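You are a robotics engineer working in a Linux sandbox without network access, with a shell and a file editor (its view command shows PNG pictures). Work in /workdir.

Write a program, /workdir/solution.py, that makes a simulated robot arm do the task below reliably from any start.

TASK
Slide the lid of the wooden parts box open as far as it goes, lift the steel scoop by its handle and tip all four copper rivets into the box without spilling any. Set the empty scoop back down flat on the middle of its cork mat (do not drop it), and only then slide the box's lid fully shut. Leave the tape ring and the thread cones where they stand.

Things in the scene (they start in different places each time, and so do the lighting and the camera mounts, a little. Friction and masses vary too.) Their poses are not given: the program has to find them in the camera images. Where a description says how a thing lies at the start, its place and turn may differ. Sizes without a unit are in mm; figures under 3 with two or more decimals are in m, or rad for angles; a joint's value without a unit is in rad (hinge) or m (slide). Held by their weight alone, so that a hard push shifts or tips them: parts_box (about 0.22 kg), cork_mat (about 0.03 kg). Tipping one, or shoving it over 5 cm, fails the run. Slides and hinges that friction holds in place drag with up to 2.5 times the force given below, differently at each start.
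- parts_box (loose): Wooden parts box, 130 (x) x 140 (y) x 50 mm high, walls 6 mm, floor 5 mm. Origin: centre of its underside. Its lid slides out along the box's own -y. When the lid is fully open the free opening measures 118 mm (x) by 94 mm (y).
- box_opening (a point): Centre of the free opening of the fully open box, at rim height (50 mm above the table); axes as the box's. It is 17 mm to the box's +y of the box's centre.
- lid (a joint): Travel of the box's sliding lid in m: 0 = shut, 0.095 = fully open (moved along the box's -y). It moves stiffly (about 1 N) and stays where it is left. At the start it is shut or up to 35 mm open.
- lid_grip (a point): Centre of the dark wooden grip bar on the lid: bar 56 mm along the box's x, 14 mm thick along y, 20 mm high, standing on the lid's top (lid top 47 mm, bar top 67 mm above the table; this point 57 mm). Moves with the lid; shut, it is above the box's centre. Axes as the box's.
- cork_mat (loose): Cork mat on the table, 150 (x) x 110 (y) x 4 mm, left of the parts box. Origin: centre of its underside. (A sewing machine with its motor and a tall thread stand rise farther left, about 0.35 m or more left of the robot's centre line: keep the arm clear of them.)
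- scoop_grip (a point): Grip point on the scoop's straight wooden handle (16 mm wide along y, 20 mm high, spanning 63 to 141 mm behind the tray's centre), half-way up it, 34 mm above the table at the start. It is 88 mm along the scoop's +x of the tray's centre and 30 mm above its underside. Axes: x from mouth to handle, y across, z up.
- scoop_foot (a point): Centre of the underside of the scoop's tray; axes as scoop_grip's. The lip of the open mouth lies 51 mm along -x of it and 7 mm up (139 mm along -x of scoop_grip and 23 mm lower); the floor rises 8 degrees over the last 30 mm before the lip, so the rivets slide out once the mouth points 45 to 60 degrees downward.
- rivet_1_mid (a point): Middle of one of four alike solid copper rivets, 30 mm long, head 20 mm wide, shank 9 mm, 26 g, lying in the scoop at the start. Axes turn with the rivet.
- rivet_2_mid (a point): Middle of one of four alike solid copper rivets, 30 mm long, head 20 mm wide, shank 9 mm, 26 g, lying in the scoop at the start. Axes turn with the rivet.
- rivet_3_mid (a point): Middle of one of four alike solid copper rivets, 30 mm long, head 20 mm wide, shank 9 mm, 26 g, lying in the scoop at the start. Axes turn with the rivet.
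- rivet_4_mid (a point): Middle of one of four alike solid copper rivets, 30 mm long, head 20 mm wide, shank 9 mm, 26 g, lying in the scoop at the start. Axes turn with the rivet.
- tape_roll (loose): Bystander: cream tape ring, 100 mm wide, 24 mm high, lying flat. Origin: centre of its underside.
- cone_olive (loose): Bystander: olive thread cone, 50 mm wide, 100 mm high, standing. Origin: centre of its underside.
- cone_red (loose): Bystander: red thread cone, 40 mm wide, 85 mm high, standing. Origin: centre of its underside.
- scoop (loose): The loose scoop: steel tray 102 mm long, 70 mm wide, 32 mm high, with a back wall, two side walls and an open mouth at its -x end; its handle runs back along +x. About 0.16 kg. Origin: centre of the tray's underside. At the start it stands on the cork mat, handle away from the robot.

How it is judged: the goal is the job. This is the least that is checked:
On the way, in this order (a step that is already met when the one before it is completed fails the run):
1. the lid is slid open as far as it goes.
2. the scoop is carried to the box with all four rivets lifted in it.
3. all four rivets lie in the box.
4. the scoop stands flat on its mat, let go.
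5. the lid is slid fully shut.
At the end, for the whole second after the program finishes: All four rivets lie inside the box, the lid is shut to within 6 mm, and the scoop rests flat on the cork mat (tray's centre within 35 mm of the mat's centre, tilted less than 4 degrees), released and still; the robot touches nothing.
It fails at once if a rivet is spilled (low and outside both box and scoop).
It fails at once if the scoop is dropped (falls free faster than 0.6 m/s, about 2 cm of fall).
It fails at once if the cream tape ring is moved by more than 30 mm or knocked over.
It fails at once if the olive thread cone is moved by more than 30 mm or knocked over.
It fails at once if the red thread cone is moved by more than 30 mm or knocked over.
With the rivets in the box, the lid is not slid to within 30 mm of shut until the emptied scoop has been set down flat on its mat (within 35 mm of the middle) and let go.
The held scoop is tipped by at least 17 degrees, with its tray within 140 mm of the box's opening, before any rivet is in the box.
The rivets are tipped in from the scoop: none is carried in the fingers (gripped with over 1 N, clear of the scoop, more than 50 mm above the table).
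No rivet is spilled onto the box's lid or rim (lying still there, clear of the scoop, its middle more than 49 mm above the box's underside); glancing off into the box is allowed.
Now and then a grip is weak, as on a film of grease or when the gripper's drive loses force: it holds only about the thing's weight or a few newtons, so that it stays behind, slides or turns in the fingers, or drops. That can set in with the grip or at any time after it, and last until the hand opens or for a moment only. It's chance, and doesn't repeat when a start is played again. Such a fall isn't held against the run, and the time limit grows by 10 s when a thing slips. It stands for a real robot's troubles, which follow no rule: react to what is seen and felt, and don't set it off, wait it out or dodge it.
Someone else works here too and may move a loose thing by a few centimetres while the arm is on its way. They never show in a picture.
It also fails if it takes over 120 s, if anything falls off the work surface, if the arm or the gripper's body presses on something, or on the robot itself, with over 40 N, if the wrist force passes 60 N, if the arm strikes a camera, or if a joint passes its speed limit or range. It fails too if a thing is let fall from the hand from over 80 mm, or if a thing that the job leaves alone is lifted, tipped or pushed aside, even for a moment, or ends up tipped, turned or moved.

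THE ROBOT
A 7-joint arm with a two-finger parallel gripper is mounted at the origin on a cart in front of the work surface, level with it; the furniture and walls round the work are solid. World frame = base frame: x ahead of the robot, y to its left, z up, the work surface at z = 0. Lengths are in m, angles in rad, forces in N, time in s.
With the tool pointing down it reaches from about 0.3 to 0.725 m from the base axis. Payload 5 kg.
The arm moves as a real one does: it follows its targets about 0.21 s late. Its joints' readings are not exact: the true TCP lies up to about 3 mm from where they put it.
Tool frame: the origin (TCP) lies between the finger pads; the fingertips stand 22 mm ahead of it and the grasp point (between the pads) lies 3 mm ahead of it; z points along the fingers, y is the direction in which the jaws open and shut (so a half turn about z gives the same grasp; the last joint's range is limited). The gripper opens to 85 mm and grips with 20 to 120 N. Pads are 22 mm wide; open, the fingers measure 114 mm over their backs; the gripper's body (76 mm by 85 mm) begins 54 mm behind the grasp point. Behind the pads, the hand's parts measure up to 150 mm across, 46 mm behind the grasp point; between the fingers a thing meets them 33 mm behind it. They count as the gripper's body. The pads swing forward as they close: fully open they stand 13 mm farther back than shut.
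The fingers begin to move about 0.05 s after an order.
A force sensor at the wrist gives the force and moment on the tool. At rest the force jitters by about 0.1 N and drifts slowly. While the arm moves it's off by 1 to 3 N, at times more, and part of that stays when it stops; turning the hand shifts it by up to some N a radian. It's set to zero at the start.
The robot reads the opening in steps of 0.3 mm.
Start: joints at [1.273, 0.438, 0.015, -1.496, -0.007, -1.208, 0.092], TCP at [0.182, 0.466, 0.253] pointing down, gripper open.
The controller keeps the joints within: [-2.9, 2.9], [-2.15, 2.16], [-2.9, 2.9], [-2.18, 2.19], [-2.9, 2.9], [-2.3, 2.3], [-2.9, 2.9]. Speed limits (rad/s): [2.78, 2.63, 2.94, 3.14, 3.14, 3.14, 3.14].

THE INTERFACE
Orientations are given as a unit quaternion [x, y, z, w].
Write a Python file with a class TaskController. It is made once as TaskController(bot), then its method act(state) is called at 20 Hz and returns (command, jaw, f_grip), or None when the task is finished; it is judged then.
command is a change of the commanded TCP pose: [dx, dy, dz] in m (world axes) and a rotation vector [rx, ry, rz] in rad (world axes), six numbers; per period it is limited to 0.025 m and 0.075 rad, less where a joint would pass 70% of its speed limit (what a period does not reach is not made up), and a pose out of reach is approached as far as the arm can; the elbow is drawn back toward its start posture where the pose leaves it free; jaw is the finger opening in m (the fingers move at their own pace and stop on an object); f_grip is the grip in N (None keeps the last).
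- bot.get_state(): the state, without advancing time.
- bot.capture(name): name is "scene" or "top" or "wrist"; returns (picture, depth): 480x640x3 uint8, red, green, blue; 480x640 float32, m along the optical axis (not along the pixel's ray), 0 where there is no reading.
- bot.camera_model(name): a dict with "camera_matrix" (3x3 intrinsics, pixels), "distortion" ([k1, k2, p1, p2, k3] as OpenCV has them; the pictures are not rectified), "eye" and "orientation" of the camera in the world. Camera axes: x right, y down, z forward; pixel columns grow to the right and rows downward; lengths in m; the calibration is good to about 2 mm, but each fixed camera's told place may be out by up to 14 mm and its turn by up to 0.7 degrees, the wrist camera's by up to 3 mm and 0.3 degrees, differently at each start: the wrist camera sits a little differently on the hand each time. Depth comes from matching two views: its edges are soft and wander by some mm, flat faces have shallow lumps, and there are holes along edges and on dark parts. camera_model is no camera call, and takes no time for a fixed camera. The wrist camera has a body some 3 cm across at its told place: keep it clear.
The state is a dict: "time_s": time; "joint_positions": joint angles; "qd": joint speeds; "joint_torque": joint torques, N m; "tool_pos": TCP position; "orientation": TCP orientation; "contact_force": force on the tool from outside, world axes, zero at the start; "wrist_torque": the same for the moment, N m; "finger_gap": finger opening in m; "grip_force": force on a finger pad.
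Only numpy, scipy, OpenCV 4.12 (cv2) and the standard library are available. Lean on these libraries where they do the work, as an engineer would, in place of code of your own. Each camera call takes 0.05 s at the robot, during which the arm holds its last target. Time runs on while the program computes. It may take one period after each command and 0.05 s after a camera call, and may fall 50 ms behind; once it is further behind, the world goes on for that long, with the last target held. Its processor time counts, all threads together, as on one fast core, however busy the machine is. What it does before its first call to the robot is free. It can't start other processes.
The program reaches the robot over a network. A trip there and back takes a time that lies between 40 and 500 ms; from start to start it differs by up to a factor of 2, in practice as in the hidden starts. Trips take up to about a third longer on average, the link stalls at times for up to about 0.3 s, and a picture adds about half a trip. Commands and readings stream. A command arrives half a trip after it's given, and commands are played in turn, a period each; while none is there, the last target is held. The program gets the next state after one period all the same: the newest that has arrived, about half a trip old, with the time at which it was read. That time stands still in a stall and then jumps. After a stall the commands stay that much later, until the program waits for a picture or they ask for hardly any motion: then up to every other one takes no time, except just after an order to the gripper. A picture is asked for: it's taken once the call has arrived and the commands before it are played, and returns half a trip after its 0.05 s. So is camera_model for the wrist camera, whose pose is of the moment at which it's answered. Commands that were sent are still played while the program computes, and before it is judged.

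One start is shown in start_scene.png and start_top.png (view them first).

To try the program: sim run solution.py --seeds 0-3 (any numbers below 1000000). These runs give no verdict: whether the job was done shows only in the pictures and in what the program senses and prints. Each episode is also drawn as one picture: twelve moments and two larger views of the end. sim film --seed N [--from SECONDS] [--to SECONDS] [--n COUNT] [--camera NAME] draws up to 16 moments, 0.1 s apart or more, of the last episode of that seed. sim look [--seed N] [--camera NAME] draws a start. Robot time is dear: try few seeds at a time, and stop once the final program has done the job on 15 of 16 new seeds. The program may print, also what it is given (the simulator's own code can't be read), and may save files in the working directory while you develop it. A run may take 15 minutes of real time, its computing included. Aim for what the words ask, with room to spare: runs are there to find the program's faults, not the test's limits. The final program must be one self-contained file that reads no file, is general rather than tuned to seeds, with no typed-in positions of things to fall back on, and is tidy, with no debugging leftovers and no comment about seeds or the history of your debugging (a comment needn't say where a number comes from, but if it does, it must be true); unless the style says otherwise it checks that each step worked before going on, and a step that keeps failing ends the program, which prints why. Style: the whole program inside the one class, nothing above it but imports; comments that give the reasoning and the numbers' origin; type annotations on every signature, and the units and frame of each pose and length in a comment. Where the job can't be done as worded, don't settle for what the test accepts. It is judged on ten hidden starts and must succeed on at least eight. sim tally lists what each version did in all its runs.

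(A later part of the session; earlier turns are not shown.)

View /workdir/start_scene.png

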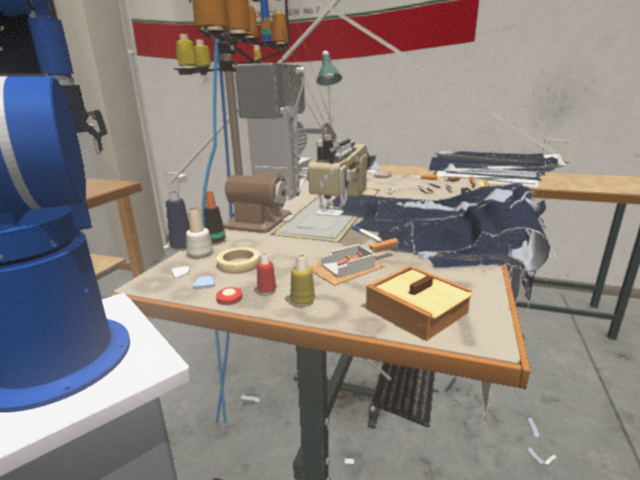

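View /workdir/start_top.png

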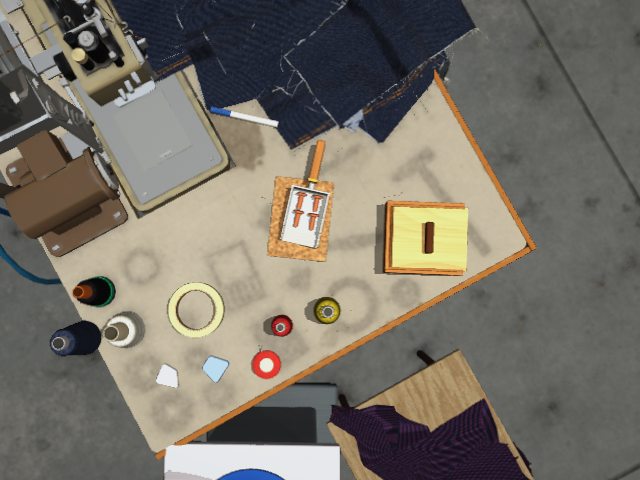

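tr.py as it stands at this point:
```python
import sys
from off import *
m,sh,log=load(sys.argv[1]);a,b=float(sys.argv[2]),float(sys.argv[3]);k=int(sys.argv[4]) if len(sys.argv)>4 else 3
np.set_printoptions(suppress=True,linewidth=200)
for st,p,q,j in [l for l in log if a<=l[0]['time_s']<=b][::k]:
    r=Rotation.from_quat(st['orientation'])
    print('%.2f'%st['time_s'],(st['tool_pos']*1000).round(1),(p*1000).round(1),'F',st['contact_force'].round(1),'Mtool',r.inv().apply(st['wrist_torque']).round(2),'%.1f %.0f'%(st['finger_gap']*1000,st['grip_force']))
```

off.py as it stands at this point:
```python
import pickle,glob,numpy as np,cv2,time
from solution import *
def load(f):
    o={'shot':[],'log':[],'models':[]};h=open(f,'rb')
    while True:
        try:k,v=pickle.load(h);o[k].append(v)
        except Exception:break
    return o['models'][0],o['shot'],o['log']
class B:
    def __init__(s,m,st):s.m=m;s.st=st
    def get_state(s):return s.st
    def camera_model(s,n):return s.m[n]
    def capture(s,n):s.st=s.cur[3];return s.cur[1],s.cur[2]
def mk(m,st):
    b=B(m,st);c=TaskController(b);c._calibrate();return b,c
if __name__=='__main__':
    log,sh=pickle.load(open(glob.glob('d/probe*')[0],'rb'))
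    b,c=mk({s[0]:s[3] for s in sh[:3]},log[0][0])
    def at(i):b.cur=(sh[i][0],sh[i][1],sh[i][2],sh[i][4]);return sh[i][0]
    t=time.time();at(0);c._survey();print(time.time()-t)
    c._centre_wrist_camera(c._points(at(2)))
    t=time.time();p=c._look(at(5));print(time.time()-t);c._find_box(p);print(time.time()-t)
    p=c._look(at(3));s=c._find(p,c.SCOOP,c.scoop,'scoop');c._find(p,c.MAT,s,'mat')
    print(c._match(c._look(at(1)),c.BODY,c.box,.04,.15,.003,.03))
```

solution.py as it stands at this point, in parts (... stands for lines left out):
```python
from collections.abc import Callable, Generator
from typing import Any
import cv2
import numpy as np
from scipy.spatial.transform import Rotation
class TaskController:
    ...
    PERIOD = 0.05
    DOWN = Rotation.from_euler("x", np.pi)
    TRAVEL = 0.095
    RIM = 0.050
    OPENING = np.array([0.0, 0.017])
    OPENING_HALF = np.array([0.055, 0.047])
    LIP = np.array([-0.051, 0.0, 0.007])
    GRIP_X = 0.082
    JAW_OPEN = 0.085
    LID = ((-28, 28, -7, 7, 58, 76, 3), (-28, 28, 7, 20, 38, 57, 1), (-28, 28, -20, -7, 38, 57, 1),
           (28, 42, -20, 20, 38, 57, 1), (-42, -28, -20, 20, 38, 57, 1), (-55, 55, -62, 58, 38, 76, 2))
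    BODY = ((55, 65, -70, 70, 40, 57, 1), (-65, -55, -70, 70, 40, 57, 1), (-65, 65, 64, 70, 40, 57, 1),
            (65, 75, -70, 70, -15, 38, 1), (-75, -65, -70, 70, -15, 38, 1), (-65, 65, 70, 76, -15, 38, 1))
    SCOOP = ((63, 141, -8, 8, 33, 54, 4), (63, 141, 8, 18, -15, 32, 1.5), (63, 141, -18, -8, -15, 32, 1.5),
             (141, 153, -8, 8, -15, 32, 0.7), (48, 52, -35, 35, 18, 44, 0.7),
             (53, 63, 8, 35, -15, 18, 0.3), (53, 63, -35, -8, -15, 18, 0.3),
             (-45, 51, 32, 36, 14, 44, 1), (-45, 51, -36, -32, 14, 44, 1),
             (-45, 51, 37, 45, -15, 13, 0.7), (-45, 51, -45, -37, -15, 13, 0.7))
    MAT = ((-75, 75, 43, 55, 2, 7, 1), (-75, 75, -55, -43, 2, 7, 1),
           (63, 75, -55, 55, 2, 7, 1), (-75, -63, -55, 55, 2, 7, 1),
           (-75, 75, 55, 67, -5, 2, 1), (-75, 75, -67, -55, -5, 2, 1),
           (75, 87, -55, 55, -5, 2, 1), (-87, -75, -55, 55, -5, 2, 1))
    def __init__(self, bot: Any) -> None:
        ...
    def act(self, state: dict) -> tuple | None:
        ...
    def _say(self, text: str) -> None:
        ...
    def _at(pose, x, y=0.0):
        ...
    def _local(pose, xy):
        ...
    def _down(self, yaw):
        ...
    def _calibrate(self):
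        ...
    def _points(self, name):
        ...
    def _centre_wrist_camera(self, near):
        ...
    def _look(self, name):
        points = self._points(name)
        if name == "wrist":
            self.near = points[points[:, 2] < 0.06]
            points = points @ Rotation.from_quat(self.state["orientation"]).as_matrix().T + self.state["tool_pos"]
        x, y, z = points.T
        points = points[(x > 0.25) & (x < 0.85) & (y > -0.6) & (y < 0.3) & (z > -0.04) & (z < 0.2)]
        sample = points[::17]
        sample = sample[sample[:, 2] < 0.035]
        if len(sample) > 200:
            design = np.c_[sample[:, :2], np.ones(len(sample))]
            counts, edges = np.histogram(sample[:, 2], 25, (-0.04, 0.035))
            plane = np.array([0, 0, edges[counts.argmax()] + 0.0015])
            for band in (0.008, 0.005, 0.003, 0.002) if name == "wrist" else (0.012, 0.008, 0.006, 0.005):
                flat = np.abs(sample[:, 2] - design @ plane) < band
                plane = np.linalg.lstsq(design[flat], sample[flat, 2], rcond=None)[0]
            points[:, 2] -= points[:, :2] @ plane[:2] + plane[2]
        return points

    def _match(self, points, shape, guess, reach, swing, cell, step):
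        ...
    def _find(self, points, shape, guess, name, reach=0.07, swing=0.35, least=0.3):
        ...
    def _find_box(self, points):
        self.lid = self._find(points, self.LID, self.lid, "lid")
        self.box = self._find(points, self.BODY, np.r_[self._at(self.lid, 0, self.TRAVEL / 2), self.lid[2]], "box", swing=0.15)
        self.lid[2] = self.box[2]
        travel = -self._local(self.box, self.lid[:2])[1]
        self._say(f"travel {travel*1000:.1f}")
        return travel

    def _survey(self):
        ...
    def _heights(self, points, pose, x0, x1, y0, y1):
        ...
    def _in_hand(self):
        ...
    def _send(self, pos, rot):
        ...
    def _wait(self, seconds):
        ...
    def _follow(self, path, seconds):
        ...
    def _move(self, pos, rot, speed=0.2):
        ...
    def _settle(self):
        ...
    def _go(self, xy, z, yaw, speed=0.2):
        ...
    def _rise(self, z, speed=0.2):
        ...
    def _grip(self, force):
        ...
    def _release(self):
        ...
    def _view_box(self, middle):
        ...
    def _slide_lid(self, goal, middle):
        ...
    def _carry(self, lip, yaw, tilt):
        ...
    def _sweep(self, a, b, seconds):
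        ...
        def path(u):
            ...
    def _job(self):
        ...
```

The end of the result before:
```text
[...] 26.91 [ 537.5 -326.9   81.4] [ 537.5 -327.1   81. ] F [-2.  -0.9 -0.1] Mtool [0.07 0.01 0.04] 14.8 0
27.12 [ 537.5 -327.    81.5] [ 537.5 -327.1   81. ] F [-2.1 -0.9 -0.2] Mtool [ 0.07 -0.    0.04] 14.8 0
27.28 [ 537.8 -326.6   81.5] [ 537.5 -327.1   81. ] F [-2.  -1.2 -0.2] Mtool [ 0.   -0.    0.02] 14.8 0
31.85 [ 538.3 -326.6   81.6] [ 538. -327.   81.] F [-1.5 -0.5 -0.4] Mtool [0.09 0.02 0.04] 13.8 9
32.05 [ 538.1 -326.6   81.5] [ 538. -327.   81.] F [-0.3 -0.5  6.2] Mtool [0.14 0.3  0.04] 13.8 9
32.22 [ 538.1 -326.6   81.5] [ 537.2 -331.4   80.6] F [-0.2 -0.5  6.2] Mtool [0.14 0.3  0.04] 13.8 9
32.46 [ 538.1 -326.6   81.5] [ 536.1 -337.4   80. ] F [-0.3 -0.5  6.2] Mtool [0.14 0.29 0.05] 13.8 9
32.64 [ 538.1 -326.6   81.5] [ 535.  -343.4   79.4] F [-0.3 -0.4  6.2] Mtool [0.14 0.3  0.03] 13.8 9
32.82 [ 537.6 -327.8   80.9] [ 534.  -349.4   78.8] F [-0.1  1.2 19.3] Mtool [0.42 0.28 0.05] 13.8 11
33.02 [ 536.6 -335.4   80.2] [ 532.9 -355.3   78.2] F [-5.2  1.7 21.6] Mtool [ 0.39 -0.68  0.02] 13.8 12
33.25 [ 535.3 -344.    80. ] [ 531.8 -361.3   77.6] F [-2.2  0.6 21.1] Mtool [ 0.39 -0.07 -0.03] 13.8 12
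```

```bash
cd /workdir; python3 - <<'E'
s=open('solution.py').read()
a=s.index("    BODY = ");b=s.index("    SCOOP = ")
s=s[:a]+'''    BODY = ((59, 65, -70, 70, 40, 57, 1), (-65, -59, -70, 70, 40, 57, 1), (-65, 65, 64, 70, 40, 57, 1),
            (65, 75, -70, 70, -15, 38, 0.7), (-75, -65, -70, 70, -15, 38, 0.7), (-65, 65, 70, 76, -15, 38, 0.7),
            (-65, 65, 76, 112, -15, 38, 0.7), (60, 66, -88, -70, -15, 38, 0.3), (-66, -60, -88, -70, -15, 38, 0.3))
'''+s[b:]
s=s.replace("            points[:, 2] -= points[:, :2] @ plane[:2] + plane[2]\n","            points[:, 2] -= points[:, :2] @ plane[:2] + plane[2]\n            self.level = self.pos[:2] @ plane[:2] + plane[2]\n")
s=s.replace('f"travel {travel*1000:.1f}"','f"travel {travel*1000:.1f} level {self.level*1000:.1f}"')
open('solution.py','w').write(s)
E
cat > exp.py <<'E'

def stroke(self,goal,travel,speed):
    yield from self._go(self.lid[:2], 0.083, self.lid[2],0.03)
    self.force=20; self.jaw=0.0136; yield from self._wait(1.0)
    yield from self._rise(0.0815); yield from self._wait(0.3)
    a=self.pos.copy(); b=np.r_[self._at(self.lid,0,travel-goal),0.0735]
    n=int(abs(goal-travel)/speed*20)
    for i in range(n+1): yield self._send(a+(b-a)*min(1,i/n),self.rot)
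    yield from self._settle()
    self.lid[:2]=self.pos[:2]
    yield from self._release(); yield from self._rise(0.095); yield from self._settle()
    return self._find_box(self._look("wrist"))
def _job(self):
    self._calibrate(); self._survey(); self._centre_wrist_camera(self._points("wrist"))
    yield from self._move(np.r_[0.4, 0.1, self.pos[2]], self._down(0.3), 0.25)
    yield from self._view_box(0.02)
    yield from self._go(self.lid[:2], 0.095, self.lid[2])
    travel = self._find_box(self._look("wrist"))
    travel = yield from stroke(self,0.06,travel,0.03)
    if travel<0.04: return
    yield from self._rise(0.1)
    g0=travel-0.013-0.014
    self.jaw=g0
    yield from self._go(self._at(self.box,0,0.064-travel/2),0.095,self.box[2])
    yield from self._go(self.pos[:2],0.057,self.box[2],0.04)
    self._look('wrist')
    a=self.pos.copy(); b=np.r_[self._at(self.box,0,0.017),0.048]
    for i in range(1,60):
        self.jaw=g0+(0.085-g0)*np.clip((i-7)/45,0,1)
        yield self._send(a+(b-a)*min(1,i/40),self.rot)
    yield from self._wait(0.7)
    self._look('wrist')
    self.jaw=0.06; yield from self._wait(0.4)
    yield from self._rise(0.1); self.jaw=0.085
    self.lid[:2]=self._at(self.box,0,-0.095)
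    yield from self._view_box(0.066)
    yield from self._go(self.lid[:2], 0.095, self.lid[2])
    travel = self._find_box(self._look("wrist"))
    travel = yield from stroke(self,-0.002,travel,0.04)
_Base._job=_job
E
cat solution.py dbg.py exp.py > dev.py; sim run dev.py --seeds 2,3 | tee out.txt; for f in $(grep -o 'd/r_.*pk' out.txt); do echo $f; python3 tr.py $f 10.5 40 4 | awk '$(NF-1)<84.5'; done
```

```text
seed 2: stopped at 20.89 s: the force at the wrist passed 60 N (20.89 s, 0.42 s of it while the program computed)
  peaks (forces smoothed over 0.04 s; joint_speed as a share of its limit): {'wrist_N': 60.53, 'joint_speed': 0.25}; upsets: ['parts_box was moved 19 mm at 4.7 s']
  printed:
      0.7 s  survey [ 0.549 -0.229 -0.15 ] 0.88 [0.515 0.035 0.08 ] 0.65
      1.3 s  cam off 1.0
    d/r_1799225192907.pk
      7.3 s  lid: [ 0.5516 -0.2433 -0.1586] score 0.93
      7.3 s  box: [ 0.5571 -0.2175 -0.1743] score 0.55
      7.3 s  travel 26.3 level -0.1
      9.2 s  lid: [ 0.553  -0.243  -0.1794] score 0.91
      9.2 s  box: [ 0.5581 -0.2157 -0.1674] score 0.49
      9.2 s  travel 27.7 level -0.3
     15.8 s  not settled 0.0031037836691176304 0.006488373064982576
     17.9 s  lid: [ 0.5471 -0.2748 -0.1612] score 0.91
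     17.9 s  box: [ 0.5573 -0.2182 -0.1672] score 0.45
     17.9 s  travel 57.5 level -0.1
seed 3: stopped at 20.63 s: the force at the wrist passed 60 N (20.63 s, 0.39 s of it while the program computed)
  peaks (forces smoothed over 0.04 s; joint_speed as a share of its limit): {'wrist_N': 60.13, 'joint_speed': 0.26}; upsets: ['parts_box was moved 25 mm at 4.4 s']
  printed:
      0.5 s  survey [ 0.599 -0.327  0.1  ] 0.87 [ 0.623 -0.07  -0.12 ] 0.56
      1.0 s  cam off 0.8
    d/r_1799225193461.pk
      6.8 s  lid: [ 0.5862 -0.2964  0.0494] score 0.93
      6.8 s  box: [ 0.587  -0.2967  0.0506] score 0.57
      6.8 s  travel -0.3 level 1.1
      8.5 s  lid: [ 0.586  -0.2962  0.0469] score 0.91
      8.5 s  box: [ 0.587  -0.2948  0.0517] score 0.53
      8.5 s  travel 1.3 level 0.6
     16.1 s  not settled 0.00356194380849732 0.007620200677297476
     17.9 s  lid: [ 0.5905 -0.3567  0.0417] score 0.91
     17.9 s  box: [ 0.5883 -0.3023  0.0537] score 0.44
     17.9 s  travel 54.5 level 1.2
seed 2 drawn, picture: /workdir/pics/film_7_2.png
seed 3 drawn, picture: /workdir/pics/film_7_3.png
2 run
d/r_1799225192907.pk
10.75 [ 552.9 -242.6   82.6] [ 553. -243.   83.] F [-1.6 -0.9 -0.1] Mtool [0.01 0.01 0.01] 73.8 0
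10.93 [ 552.7 -242.5   82.1] [ 553. -243.   83.] F [-1.7 -1.1 -0. ] Mtool [ 0.   -0.    0.02] 47.3 0
11.12 [ 552.5 -242.4   81.6] [ 553. -243.   83.] F [-1.7 -1.1  0. ] Mtool [-0.    0.01  0.01] 17.2 0
11.34 [ 552.6 -242.5   81.4] [ 553.  -243.    81.9] F [-4.1  1.1 15.1] Mtool [ 0.37 -0.51  0.01] 13.8 8
11.49 [ 552.5 -242.5   81.5] [ 553.  -243.    81.5] F [-0.6 -1.5  4.6] Mtool [-0.01  0.27  0.03] 13.8 7
11.74 [ 552.6 -242.5   81.5] [ 553.  -243.    81.5] F [-2.3 -0.4  7.6] Mtool [ 0.11 -0.12  0.03] 13.8 7
11.93 [ 552.7 -242.6   81.1] [ 552. -249.   80.] F [-3.7  1.1 15.7] Mtool [ 0.37 -0.44  0.03] 13.8 8
12.12 [ 552.7 -242.7   80.8] [ 551.  -255.1   78.5] F [-3.4  1.  16.9] Mtool [ 0.36 -0.4   0.02] 13.8 9
12.30 [ 552.6 -243.3   80.6] [ 550.  -261.1   76.9] F [-2.1  1.  17.4] Mtool [ 0.4  -0.15  0.01] 13.8 9
12.55 [ 551.3 -249.2   80.5] [ 549.  -267.2   75.4] F [ 1.7  0.1 16.9] Mtool [0.4  0.61 0.02] 13.8 9
12.74 [ 549.6 -254.6   80.5] [ 547.9 -273.3   73.9] F [-1.2  0.5  4.9] Mtool [ 0.25 -0.01  0.03] 13.8 8
12.94 [ 548.9 -261.2   80. ] [ 547.7 -274.8   73.5] F [-4.2  1.4 16.1] Mtool [ 0.4  -0.51 -0.02] 13.8 9
13.12 [ 548.3 -266.9   78.6] [ 547.7 -274.8   73.5] F [-3.4  1.4 16.6] Mtool [ 0.4  -0.36 -0.01] 13.8 10
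13.32 [ 547.6 -272.5   77.3] [ 547.7 -274.8   73.5] F [-2.9  1.5 17.1] Mtool [ 0.36 -0.27 -0.02] 13.8 10
13.54 [ 547.4 -274.4   76.9] [ 547.7 -274.8   73.5] F [-4.6  1.3 19.7] Mtool [ 0.37 -0.5  -0.01] 13.8 11
13.74 [ 547.5 -274.6   76.8] [ 547.7 -274.8   73.5] F [-5.5  1.5 19. ] Mtool [ 0.37 -0.72 -0.01] 13.8 11
13.94 [ 547.6 -274.7   76.8] [ 547.7 -274.8   73.5] F [-5.4  1.5 19.9] Mtool [ 0.38 -0.72 -0.  ] 13.8 11
14.13 [ 547.7 -274.8   76.7] [ 547.7 -274.8   73.5] F [-5.1  1.3 19.4] Mtool [ 0.33 -0.66 -0.02] 13.8 11
14.34 [ 547.8 -274.8   76.7] [ 547.7 -274.8   73.5] F [-5.1  1.3 19.1] Mtool [ 0.31 -0.66 -0.02] 13.8 11
14.55 [ 547.9 -274.9   76.7] [ 547.7 -274.8   73.5] F [-5.1  1.4 19.5] Mtool [ 0.34 -0.64 -0.02] 13.8 11
14.72 [ 547.9 -274.9   76.7] [ 547.7 -274.8   73.5] F [-5.1  1.5 19.8] Mtool [ 0.37 -0.69  0.  ] 13.8 11
14.94 [ 548.  -274.9   76.6] [ 547.7 -274.8   73.5] F [-5.2  1.3 19.1] Mtool [ 0.34 -0.65  0.01] 13.8 11
15.12 [ 548.1 -275.    76.6] [ 547.7 -274.8   73.5] F [-5.4  1.7 20.6] Mtool [ 0.37 -0.68 -0.01] 13.8 11
15.33 [ 548.2 -275.    76.6] [ 547.7 -274.8   73.5] F [-5.7  1.6 19.7] Mtool [ 0.33 -0.74  0.  ] 13.8 11
15.52 [ 548.2 -275.1   76.6] [ 547.7 -274.8   73.5] F [-5.4  1.7 20.9] Mtool [ 0.37 -0.7  -0.01] 13.8 11
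15.73 [ 548.3 -275.1   76.5] [ 547.7 -274.8   73.5] F [-5.7  1.6 19.7] Mtool [ 0.35 -0.75 -0.01] 13.8 11
15.91 [ 548.3 -275.1   76.5] [ 547.7 -274.8   73.5] F [-5.3  1.5 19. ] Mtool [ 0.31 -0.7  -0.01] 13.8 11
16.13 [ 548.4 -275.1   76.5] [ 547.7 -274.8   73.5] F [-5.3  1.5 18.7] Mtool [ 0.32 -0.66 -0.03] 13.8 11
16.34 [ 548.6 -274.7   76.3] [ 547.7 -274.8   73.5] F [-1.7 -0.8  0.1] Mtool [0.03 0.01 0.02] 39.5 0
16.49 [ 548.1 -274.5   74.9] [ 547.7 -274.8   76.6] F [-1.5 -1.2 -0.1] Mtool [ 0.01 -0.01  0.01] 61.6 0
18.62 [ 547.4 -274.7   98.4] [ 558.3 -211.7   96.5] F [-1.8 -1.  -0. ] Mtool [0.01 0.01 0.02] 71.8 0
18.85 [ 550.  -264.7  101.6] [ 562.5 -187.    95.2] F [-1.2 -1.4  0. ] Mtool [-0.06 -0.01  0.01] 38.2 0
18.97 [ 553.4 -244.3   99.1] [ 563.1 -183.5   95. ] F [-1.8 -0.6 -0.7] Mtool [-0.    0.01  0.03] 30.4 0
19.25 [ 561.  -199.9   97. ] [ 563.1 -183.5   95. ] F [-1.9 -1.   0.2] Mtool [0.04 0.01 0.03] 30.4 0
19.47 [ 562.7 -189.    96. ] [ 563.1 -183.5   95. ] F [-1.5 -1.   0.1] Mtool [ 0.01 -0.    0.03] 30.4 0
19.66 [ 562.9 -184.7   95.4] [ 563.1 -183.5   94. ] F [-1.8 -0.9 -0.1] Mtool [ 0.01 -0.    0.03] 30.4 0
19.82 [ 563.2 -183.7   95.6] [ 563.1 -183.5   86.4] F [-1.8 -1.   0.1] Mtool [0.01 0.01 0.01] 30.4 0
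20.06 [ 563.3 -183.5   95.5] [ 563.1 -183.5   74.4] F [-1.9 -1.  -0. ] Mtool [ 0.   -0.    0.02] 30.4 0
20.26 [ 564.8 -183.6   94.7] [ 563.1 -183.5   63.1] F [-1.9 -0.8 -0.1] Mtool [0.01 0.   0.03] 30.4 0
20.45 [ 565.  -183.5   87.1] [ 563.1 -183.5   57.3] F [-1.7 -1.   0.6] Mtool [0.   0.01 0.02] 30.4 0
20.67 [ 563.2 -182.6   71. ] [ 563.1 -183.5   57. ] F [-1.4 -0.5  0. ] Mtool [0.01 0.01 0.03] 30.4 0
d/r_1799225193461.pk
10.53 [ 585.7 -295.8   82. ] [ 586.  -296.2   83. ] F [-2.9  0.8 12.9] Mtool [ 0.45 -0.57  0.01] 13.8 8
10.77 [ 585.8 -296.1   81.8] [ 586.  -296.2   81.5] F [-2.3  0.6 18.4] Mtool [ 0.44 -0.43  0.01] 13.8 8
10.97 [ 585.8 -296.1   81.5] [ 586.  -296.2   81.5] F [ 0.  -0.5 18.9] Mtool [ 0.19 -0.02  0.02] 13.8 9
11.18 [ 585.9 -296.1   80.8] [ 586.2 -299.2   81.1] F [-0.3  0.1 17.7] Mtool [ 0.25 -0.11  0.02] 13.8 9
11.38 [ 585.9 -296.1   80.5] [ 586.5 -305.2   80.3] F [-0.6  0.2 19.6] Mtool [ 0.33 -0.15  0.01] 13.8 9
11.57 [ 585.9 -296.6   80.4] [ 586.8 -311.2   79.4] F [ 1.5  1.2 20.7] Mtool [0.48 0.31 0.02] 13.8 9
11.78 [ 585.9 -300.2   80.7] [ 587.1 -317.2   78.6] F [ 0.2 -1.5 -2.2] Mtool [0.01 0.   0.01] 13.8 7
11.97 [ 587.3 -308.1   80.8] [ 587.4 -323.2   77.8] F [ 0.4 -1.2 -2.3] Mtool [ 0.01 -0.03  0.03] 13.8 7
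12.16 [ 587.6 -313.8   80.3] [ 587.7 -329.2   77. ] F [-2.8  0.9 13.8] Mtool [ 0.5  -0.65  0.02] 13.8 9
12.38 [ 588.  -321.    80.1] [ 588.  -335.3   76.2] F [-4.1  1.1 20.5] Mtool [ 0.48 -0.81  0.01] 13.8 10
12.57 [ 588.5 -326.9   79.5] [ 588.4 -341.3   75.3] F [-2.7  1.1 19.7] Mtool [ 0.47 -0.54  0.02] 13.8 10
12.78 [ 589.  -333.2   78.8] [ 588.7 -347.3   74.5] F [-2.7  0.9 20.8] Mtool [ 0.48 -0.46  0.02] 13.8 10
12.98 [ 589.5 -339.3   78.1] [ 589.  -353.3   73.7] F [-1.7  1.1 22.2] Mtool [ 0.49 -0.38  0.02] 13.8 11
13.18 [ 589.9 -345.3   77.4] [ 589.1 -354.8   73.5] F [-1.9  1.  22.6] Mtool [ 0.48 -0.32  0.01] 13.8 11
13.35 [ 590.3 -350.4   76.8] [ 589.1 -354.8   73.5] F [-1.6  0.7 23.6] Mtool [ 0.5  -0.27  0.02] 13.8 11
13.58 [ 590.6 -355.5   75.9] [ 589.1 -354.8   73.5] F [-0.9  1.  25.5] Mtool [ 0.45 -0.14 -0.  ] 13.8 12
13.77 [ 590.6 -355.8   75.9] [ 589.1 -354.8   73.5] F [-0.7  0.8 23.2] Mtool [ 0.44 -0.11  0.02] 13.8 11
13.96 [ 590.7 -355.9   75.9] [ 589.1 -354.8   73.5] F [-1.   1.1 24.3] Mtool [ 0.45 -0.17  0.02] 13.8 12
14.18 [ 590.7 -356.    75.9] [ 589.1 -354.8   73.5] F [-1.3  1.  25.1] Mtool [ 0.46 -0.26  0.05] 13.8 12
14.38 [ 590.7 -356.1   75.9] [ 589.1 -354.8   73.5] F [-1.7  1.1 25.7] Mtool [ 0.46 -0.32  0.06] 13.8 12
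14.57 [ 590.7 -356.2   75.9] [ 589.1 -354.8   73.5] F [-2.2  1.  25.1] Mtool [ 0.46 -0.42  0.06] 13.8 12
14.73 [ 590.7 -356.3   75.9] [ 589.1 -354.8   73.5] F [-2.7  1.1 25.5] Mtool [ 0.46 -0.48  0.06] 13.8 12
14.93 [ 590.7 -356.4   75.9] [ 589.1 -354.8   73.5] F [-2.8  0.8 24.1] Mtool [ 0.4  -0.48  0.04] 13.8 12
15.18 [ 590.8 -356.5   75.9] [ 589.1 -354.8   73.5] F [-3.7  1.  24.1] Mtool [ 0.46 -0.68  0.05] 13.8 12
15.38 [ 590.8 -356.6   75.9] [ 589.1 -354.8   73.5] F [-3.9  0.9 24.3] Mtool [ 0.46 -0.71  0.05] 13.8 12
15.58 [ 590.8 -356.7   75.9] [ 589.1 -354.8   73.5] F [-4.6  0.9 24.7] Mtool [ 0.47 -0.85  0.07] 13.8 12
15.74 [ 590.8 -356.8   75.8] [ 589.1 -354.8   73.5] F [-4.7  0.9 23.8] Mtool [ 0.47 -0.89  0.06] 13.8 12
15.97 [ 590.8 -356.8   75.8] [ 589.1 -354.8   73.5] F [-4.7  0.5 22.7] Mtool [ 0.43 -0.88  0.07] 13.8 11
16.17 [ 590.8 -356.9   75.8] [ 589.1 -354.8   73.5] F [-5.3  0.8 23.5] Mtool [ 0.46 -0.99  0.08] 13.8 12
16.37 [ 590.9 -356.9   75.8] [ 589.1 -354.8   73.5] F [ 2.3 -2.6  0.9] Mtool [-0.1   0.15  0.01] 14.3 0
16.56 [ 591.2 -356.2   75.4] [ 589.1 -354.8   73.5] F [ 0.2 -1.4 -0.3] Mtool [-0.   -0.01  0.01] 42.1 0
16.77 [ 590.3 -355.6   74.9] [ 589.1 -354.8   80.1] F [ 0.1 -1.6 -0.5] Mtool [-0.01 -0.03  0.01] 73.3 0
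18.63 [ 589.3 -355.3  100.7] [ 587.1 -293.1   96.5] F [ 0.3 -1.6 -0.3] Mtool [-0.03 -0.01  0.01] 61.1 0
18.82 [ 589.5 -339.4   99.7] [ 586.4 -269.    95.2] F [ 0.4 -2.3 -0.2] Mtool [-0.05  0.02  0.02] 31.7 0
19.04 [ 588.7 -305.3   98.2] [ 586.3 -265.6   95. ] F [ 0.5 -1.2 -0.4] Mtool [-0.04 -0.01  0.02] 27.6 0
19.21 [ 588.2 -280.    97.7] [ 586.3 -265.6   95. ] F [ 0.9 -1.1 -0.3] Mtool [ 0.01 -0.01  0.01] 27.6 0
19.43 [ 587.3 -266.3   96.5] [ 586.3 -265.6   94.7] F [ 0.2 -1.5 -0.1] Mtool [-0.02 -0.01  0.  ] 27.6 0
19.62 [ 586.5 -266.1   95.5] [ 586.3 -265.6   88.9] F [ 0.4 -1.7 -0.3] Mtool [-0.03 -0.01  0.01] 27.6 0
19.82 [ 586.2 -265.8   95.1] [ 586.3 -265.6   77.6] F [ 0.6 -1.8 -0.3] Mtool [-0.02 -0.01  0.01] 27.6 0
20.02 [ 587.3 -265.5   94.5] [ 586.3 -265.6   65.6] F [ 0.3 -1.2  0. ] Mtool [-0.02 -0.01  0.01] 27.6 0
20.23 [ 588.6 -266.    88.8] [ 586.3 -265.6   58. ] F [-0.1 -1.4  0.2] Mtool [-0.01 -0.01  0.01] 27.6 0
20.43 [ 586.7 -264.8   72.7] [ 586.3 -265.6   57. ] F [-0.  -1.9 -0.7] Mtool [-0.02 -0.01  0.01] 27.6 0
```

```bash
cd /workdir; python3 tr.py d/r_1799225192907.pk 20.4 22 1;python3 tr.py d/r_1799225193461.pk 20.2 22 1; sim film --seed 2 --from 20.5 --to 20.9 --n 4 --camera wrist; cat > v3.py <<'E'
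from off import *
m,sh,log=load('d/r_1799225192907.pk');b,c=mk(m,log[0][0])
b.cur=sh[1];p=c._points('wrist');p=p[p[:,2]<.05]
I=np.zeros((700,1400,3),'u1')
for q in p:
    cv2.circle(I,(int(700+q[1]*8000),int(450+q[2]*8000)),1,(int(np.clip(128+q[0]*5000,0,255)),200,255),-1)
for k in range(-80,81,10):cv2.line(I,(700+k*8,0),(700+k*8,700),(70,70,70));cv2.line(I,(0,450+k*8),(1400,450+k*8),(70,70,70))
cv2.imwrite('m.png',I)
E
python3 v3.py
```

View /workdir/m.png

```text
20.45 [ 565.  -183.5   87.1] [ 563.1 -183.5   57.3] F [-1.7 -1.   0.6] Mtool [0.   0.01 0.02] 30.4 0
20.50 [ 564.5 -183.2   83.4] [ 563.1 -183.5   57. ] F [-1.9 -0.4 -0. ] Mtool [-0.01  0.01  0.01] 30.4 0
20.55 [ 564.  -183.    79.4] [ 563.1 -183.5   57. ] F [-1.7 -0.9 -0.2] Mtool [ 0.02 -0.01  0.02] 30.4 0
20.61 [ 563.5 -182.8   75. ] [ 563.1 -183.5   57. ] F [-1.7 -0.2  0. ] Mtool [0.01 0.01 0.01] 30.4 0
20.67 [ 563.2 -182.6   71. ] [ 563.1 -183.5   57. ] F [-1.4 -0.5  0. ] Mtool [0.01 0.01 0.03] 30.4 0
20.72 [ 563.1 -182.5   67.9] [ 563.1 -183.5   57. ] F [-1.6 -0.6 -0.3] Mtool [0.   0.01 0.03] 30.4 0
20.74 [ 563.  -182.4   66.6] [ 563.1 -183.5   57. ] F [-1.8 -0.7  0.1] Mtool [0.01 0.01 0.03] 30.4 0
20.23 [ 588.6 -266.    88.8] [ 586.3 -265.6   58. ] F [-0.1 -1.4  0.2] Mtool [-0.01 -0.01  0.01] 27.6 0
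20.25 [ 588.5 -266.    87.6] [ 586.3 -265.6   57.3] F [ 0.3 -2.   0. ] Mtool [-0.01 -0.01  0.01] 27.6 0
20.33 [ 587.6 -265.4   80.5] [ 586.3 -265.6   57. ] F [-0.2 -1.3 -0.5] Mtool [-0.01 -0.01  0.  ] 27.6 0
20.37 [ 587.2 -265.2   77.5] [ 586.3 -265.6   57. ] F [-0.1 -1.2 -0.6] Mtool [-0.02 -0.01 -0.  ] 27.6 0
20.43 [ 586.7 -264.8   72.7] [ 586.3 -265.6   57. ] F [-0.  -1.9 -0.7] Mtool [-0.02 -0.01  0.01] 27.6 0
20.48 [ 586.4 -264.5   68.6] [ 586.3 -265.6   57. ] F [ 0.3 -1.6 -0.2] Mtool [-0.01 -0.02  0.02] 27.6 0
picture: /workdir/pics/part_0_2.png
```

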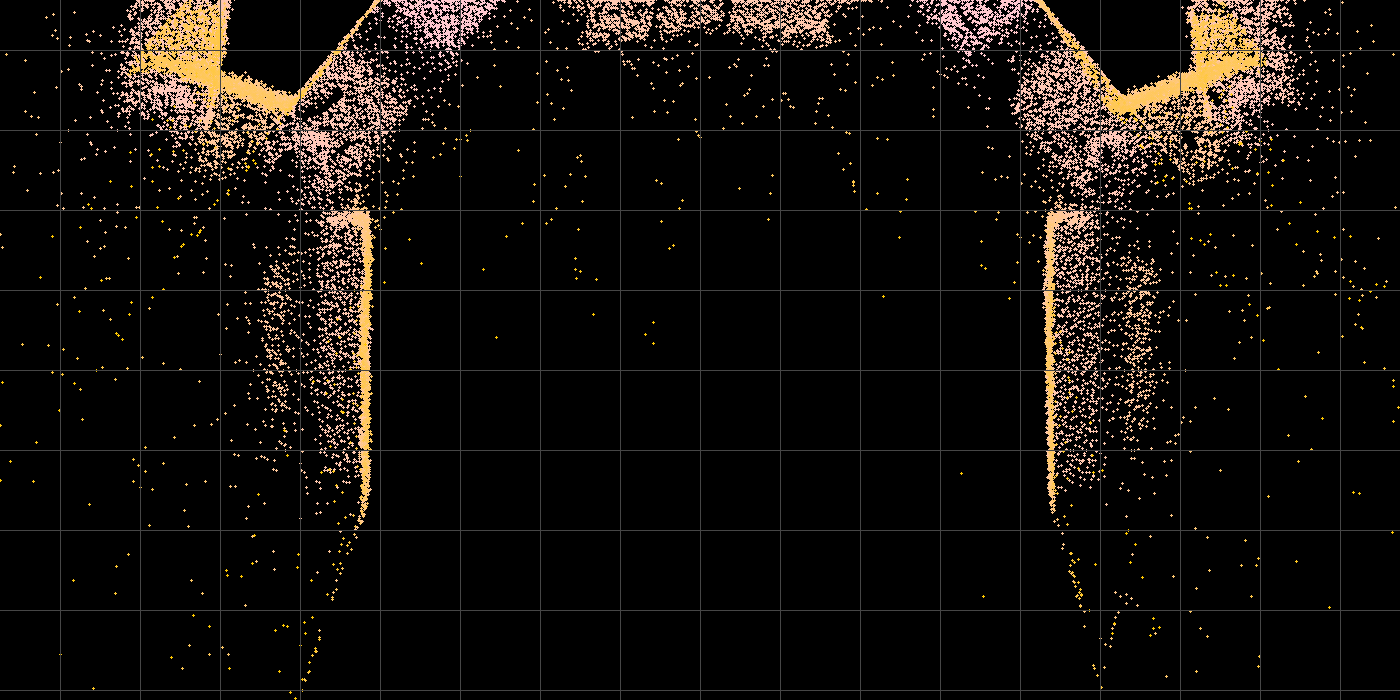

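```bash
cd /workdir; python3 - <<'E'
s=open('exp.py').read()
s=s.replace("g0=travel-0.013-0.014","g0=max(0,travel-0.029-0.018)").replace("0.057,self.box[2],0.04","0.055,self.box[2],0.04").replace("0.017),0.048]","0.017),0.053]").replace("(0.085-g0)*np.clip((i-7)/45,0,1)","(0.074-g0)*np.clip((i-7)/46,0,1)").replace("self.jaw=0.06;","self.jaw=0.045;")
s=s.replace("    yield from self._settle()\n    self.lid[:2]","    yield from self._wait(0.8)\n    self.lid[:2]")
open('exp.py','w').write(s)
E
cat solution.py dbg.py exp.py > dev.py; sim run dev.py --seeds 3 | tee out.txt; for f in $(grep -o 'd/r_.*pk' out.txt); do echo $f; python3 tr.py $f 17.5 40 4 | awk '$(NF-1)<84.5'; done
```

```text
seed 3: ran (36.32 s, 0.56 s of it while the program computed)
  peaks (forces smoothed over 0.04 s; joint_speed as a share of its limit): {'wrist_N': 42.66, 'joint_speed': 0.26}; upsets: ['parts_box was moved 25 mm at 4.3 s']
  printed:
      0.5 s  survey [ 0.601 -0.325  0.   ] 0.87 [ 0.622 -0.068 -0.16 ] 0.57
      1.0 s  cam off 0.9
    d/r_1799225266241.pk
      6.9 s  lid: [ 0.5862 -0.2964  0.0394] score 0.92
      6.9 s  box: [ 0.5859 -0.2958  0.0534] score 0.57
      6.9 s  travel 0.7 level 1.0
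      8.6 s  lid: [ 0.5863 -0.2949  0.052 ] score 0.92
      8.6 s  box: [ 0.5872 -0.2936  0.055 ] score 0.54
      8.6 s  travel 1.2 level 0.6
     15.6 s  lid: [ 0.5905 -0.3542  0.0461] score 0.91
     15.6 s  box: [ 0.588  -0.2983  0.0521] score 0.43
     15.6 s  travel 56.0 level 1.1
     25.6 s  lid: [ 0.592  -0.3911  0.0547] score 0.88
     25.6 s  box: [ 0.5873 -0.2963  0.0487] score 0.54
     25.6 s  travel 94.9 level 1.1
     27.4 s  lid: [ 0.5927 -0.3907  0.0451] score 0.92
     27.4 s  box: [ 0.5881 -0.2966  0.0471] score 0.43
     27.4 s  travel 94.2 level 1.1
     34.9 s  lid: [ 0.5873 -0.2957  0.0468] score 0.91
     34.9 s  box: [ 0.5881 -0.2959  0.0588] score 0.53
     34.9 s  travel -0.3 level 1.3
seed 3 drawn, picture: /workdir/pics/film_8_3.png
1 run
d/r_1799225266241.pk
17.52 [ 586.  -262.6   95.1] [ 586.1 -262.3   84.1] F [ 0.4 -1.3 -0.3] Mtool [-0.01 -0.01 -0.  ] 9.1 0
17.72 [ 586.6 -262.2   94.7] [ 586.1 -262.3   71.9] F [ 0.5 -1.3  0.1] Mtool [-0.02 -0.01  0.02] 9.1 0
17.91 [ 588.2 -262.8   93.1] [ 586.1 -262.3   60.9] F [ 0.  -1.3 -0.1] Mtool [-0.01 -0.01  0.01] 9.1 0
18.12 [ 587.3 -262.    79.1] [ 586.1 -262.3   55.2] F [ 0.2 -1.7 -0.1] Mtool [-0.02  0.    0.01] 9.1 0
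18.32 [ 586.1 -261.    64.6] [ 586.1 -262.3   55. ] F [ 0.8 -1.1  0.2] Mtool [-0.03 -0.01  0.01] 9.1 0
18.51 [ 586.2 -261.3   57.7] [ 586.1 -262.3   55. ] F [ 0.8 -1.8 -0.1] Mtool [-0.02 -0.01  0.01] 9.1 0
19.09 [ 586.3 -262.    55.6] [ 586.2 -263.7   54.8] F [ 0.4 -1.4 -0.4] Mtool [-0.02 -0.01  0.  ] 9.1 0
19.30 [ 586.3 -262.    55.5] [ 586.3 -265.6   54.6] F [ 0.4 -1.4 -0.2] Mtool [-0.02 -0.    0.01] 9.1 0
19.52 [ 586. -262.   55.] [ 586.4 -267.5   54.4] F [ 0.6 -1.6 -0.4] Mtool [-0.02  0.01  0.01] 9.1 0
19.72 [ 585.5 -262.    53.8] [ 586.5 -269.4   54.2] F [ 0.5 -1.4 -0.2] Mtool [-0.02  0.    0.02] 11.4 0
19.93 [ 587.3 -266.    54.6] [ 586.6 -271.3   54. ] F [ 0.1 -1.5  0.2] Mtool [-0.01  0.01  0.  ] 17.4 0
20.07 [ 586.6 -269.    54.8] [ 586.7 -273.2   53.8] F [ 0.1 -1.  -0.4] Mtool [-0.01 -0.01  0.02] 21.6 0
20.28 [ 585.8 -271.9   54.8] [ 586.8 -275.1   53.6] F [ 0.2 -1.7 -1.5] Mtool [-0.02  0.01  0.  ] 27.0 2
20.52 [ 586.3 -273.    54.5] [ 586.9 -277.    53.4] F [-0.1 -1.7 -1.4] Mtool [-0.02 -0.03  0.03] 33.5 2
20.72 [ 586.8 -274.    54.2] [ 587.  -278.9   53.2] F [-0.2 -1.5 -1.8] Mtool [ 0.08 -0.01  0.01] 39.3 2
20.91 [ 586.9 -275.9   54. ] [ 587.1 -280.8   53. ] F [ 0.4 -1.4 -2.2] Mtool [ 0.1  -0.    0.01] 44.2 2
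21.10 [ 587.1 -277.6   53.9] [ 587.1 -281.3   53. ] F [ 0.3 -1.3 -2.1] Mtool [ 0.1  -0.01  0.02] 49.9 2
21.32 [ 587.2 -279.7   53.6] [ 587.1 -281.3   53. ] F [ 0.4 -1.3 -2.4] Mtool [ 0.1  -0.02  0.03] 56.4 2
21.52 [ 587.2 -280.9   53.4] [ 587.1 -281.3   53. ] F [ 0.5 -1.3 -2. ] Mtool [ 0.14 -0.    0.01] 61.6 2
21.72 [ 587.2 -280.9   53.5] [ 587.1 -281.3   53. ] F [ 0.5 -1.6 -2. ] Mtool [0.15 0.01 0.02] 67.3 2
21.93 [ 587.3 -281.    53.5] [ 587.1 -281.3   53. ] F [ 0.4 -1.4 -2.3] Mtool [0.11 0.   0.02] 69.2 21
22.12 [ 587.3 -281.    53.5] [ 587.1 -281.3   53. ] F [ 0.5 -1.5 -2.4] Mtool [ 0.1  -0.    0.02] 69.2 21
22.30 [ 587.3 -281.    53.5] [ 587.1 -281.3   53. ] F [ 0.4 -1.5 -2.3] Mtool [ 0.12 -0.02  0.01] 69.2 21
22.50 [ 587.3 -281.    53.5] [ 587.1 -281.3   53. ] F [ 0.5 -1.4 -2.3] Mtool [ 0.1  -0.01  0.01] 69.2 21
23.11 [ 587.3 -281.    53.6] [ 587.1 -281.3   53. ] F [ 0.5 -1.4 -2.3] Mtool [ 0.1  -0.01  0.02] 69.2 21
23.30 [ 587.3 -281.    53.6] [ 587.1 -281.3   53. ] F [ 0.6 -1.5 -2.3] Mtool [ 0.1  -0.    0.01] 69.2 21
23.49 [ 587.5 -281.1   53.7] [ 587.1 -281.3   56.1] F [ 0.5 -1.4 -0.2] Mtool [-0.02 -0.    0.01] 47.3 0
23.69 [ 587.5 -281.1   53.7] [ 587.1 -281.3   76.5] F [ 0.4 -1.4 -0.2] Mtool [-0.03 -0.02  0.01] 45.0 0
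23.90 [ 586.4 -280.8   53.7] [ 587.1 -281.3   96.9] F [ 0.4 -1.1 -0.1] Mtool [-0.01 -0.02  0.01] 45.0 0
24.09 [ 584.2 -280.1   60.1] [ 585.9 -283.3  102.6] F [ 0.5 -0.9 -1.6] Mtool [-0.02 -0.01  0.01] 45.0 0
24.30 [ 587.5 -282.4   88.5] [ 577.6 -297.7  120.7] F [ 0.4 -1.3  0.1] Mtool [-0.01 -0.    0.  ] 45.0 0
24.49 [ 587.5 -282.3  100.7] [ 566.4 -316.9  145. ] F [ 0.4 -1.4  0.1] Mtool [-0.01  0.02  0.  ] 65.3 0
28.79 [ 592.6 -390.6   83.3] [ 592.7 -390.7   83. ] F [ 0.5 -1.4 -0.3] Mtool [-0.03 -0.    0.01] 54.9 0
28.99 [ 592.5 -390.6   83.2] [ 592.7 -390.7   83. ] F [ 0.5 -1.4 -0.3] Mtool [-0.01 -0.    0.01] 23.7 0
29.18 [ 592.4 -390.9   83.2] [ 592.7 -390.7   83. ] F [ 0.8 -0.9  0.5] Mtool [0.07 0.08 0.02] 13.8 6
29.34 [ 592.4 -390.9   83.2] [ 592.7 -390.7   81.5] F [ 1.2 -1.3  1.3] Mtool [-0.01  0.14  0.01] 13.8 7
29.58 [ 592.3 -390.9   83.2] [ 592.7 -390.7   81.5] F [ 1.6 -2.   2.7] Mtool [-0.16  0.2   0.01] 13.8 7
29.78 [ 592.3 -391.2   82.9] [ 592.6 -388.7   81.3] F [-0.6 -2.3  5.9] Mtool [-0.14 -0.23  0.02] 13.8 7
29.97 [ 592.4 -391.4   82.8] [ 592.2 -380.7   80.7] F [-1.2 -2.6  7. ] Mtool [-0.17 -0.34  0.01] 13.8 7
30.18 [ 592.5 -391.3   82.1] [ 591.8 -372.7   80. ] F [-0.5 -4.4 10.7] Mtool [-0.53 -0.19 -0.01] 13.8 8
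30.39 [ 592.4 -385.8   78.4] [ 591.4 -364.7   79.3] F [ -4.7 -11.8  37. ] Mtool [-1.74 -1.04  0.04] 13.8 24
30.59 [ 592.  -379.8   79.7] [ 591.1 -356.7   78.7] F [ -4.1 -11.3  40. ] Mtool [-1.8  -0.91  0.04] 13.8 22
30.78 [ 592.1 -370.1   78.6] [ 590.7 -348.7   78. ] F [-1.3 -1.7 22. ] Mtool [-0.02 -0.33  0.  ] 13.8 11
30.99 [ 591.9 -360.4   76.2] [ 590.3 -340.7   77.3] F [-0.7 -3.8 23.4] Mtool [-0.52 -0.21  0.05] 13.8 12
31.16 [ 591.5 -354.1   76.1] [ 589.9 -332.7   76.7] F [-1.1 -4.2 26.5] Mtool [-0.52 -0.3   0.05] 13.8 12
31.39 [ 591.2 -344.6   75.2] [ 589.6 -324.7   76. ] F [-0.9 -3.9 24. ] Mtool [-0.51 -0.25  0.06] 13.8 12
31.59 [ 590.8 -336.6   74.6] [ 589.2 -316.6   75.3] F [-0.8 -4.1 24.9] Mtool [-0.53 -0.26  0.05] 13.8 12
31.79 [ 590.5 -328.6   74. ] [ 588.8 -308.6   74.7] F [-1.4 -4.3 25. ] Mtool [-0.52 -0.27  0.07] 13.8 13
31.95 [ 590.2 -322.5   73.6] [ 588.4 -300.6   74. ] F [-1.  -4.2 25.4] Mtool [-0.52 -0.28  0.08] 13.8 13
32.17 [ 589.9 -313.9   72.9] [ 588.1 -294.6   73.5] F [-1.3 -4.1 26.3] Mtool [-0.51 -0.31  0.07] 13.8 13
32.38 [ 589.5 -305.5   72.3] [ 588.1 -294.6   73.5] F [-1.8 -4.5 26.9] Mtool [-0.52 -0.3   0.08] 13.8 14
32.57 [ 589.2 -298.1   71.8] [ 588.1 -294.6   73.5] F [-1.1 -4.2 27.9] Mtool [-0.51 -0.29  0.1 ] 13.8 14
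32.77 [ 589.1 -295.8   71.8] [ 588.1 -294.6   73.5] F [-0.9 -4.7 26.6] Mtool [-0.66 -0.23  0.09] 13.8 14
32.99 [ 589.1 -295.8   71.8] [ 588.1 -294.6   73.5] F [-1.1 -5.2 28.4] Mtool [-0.71 -0.27  0.09] 13.8 14
33.18 [ 589.1 -295.7   71.8] [ 588.1 -294.6   73.5] F [-0.9 -5.9 28.6] Mtool [-0.87 -0.24  0.06] 13.8 14
33.39 [ 588.2 -293.7   70.5] [ 588.1 -294.6   73.5] F [ 0.2 -2.2  0.4] Mtool [-0.05 -0.02  0.02] 29.6 0
33.58 [ 587.8 -292.9   70.4] [ 588.1 -294.6   76.6] F [ 0.3 -1.7 -0.4] Mtool [-0.01 -0.01  0.03] 58.0 0
33.77 [ 587.8 -294.1   72.8] [ 588.1 -294.6   91.9] F [ 0.5 -1.4 -0.2] Mtool [-0.01 -0.01  0.01] 84.0 0
```

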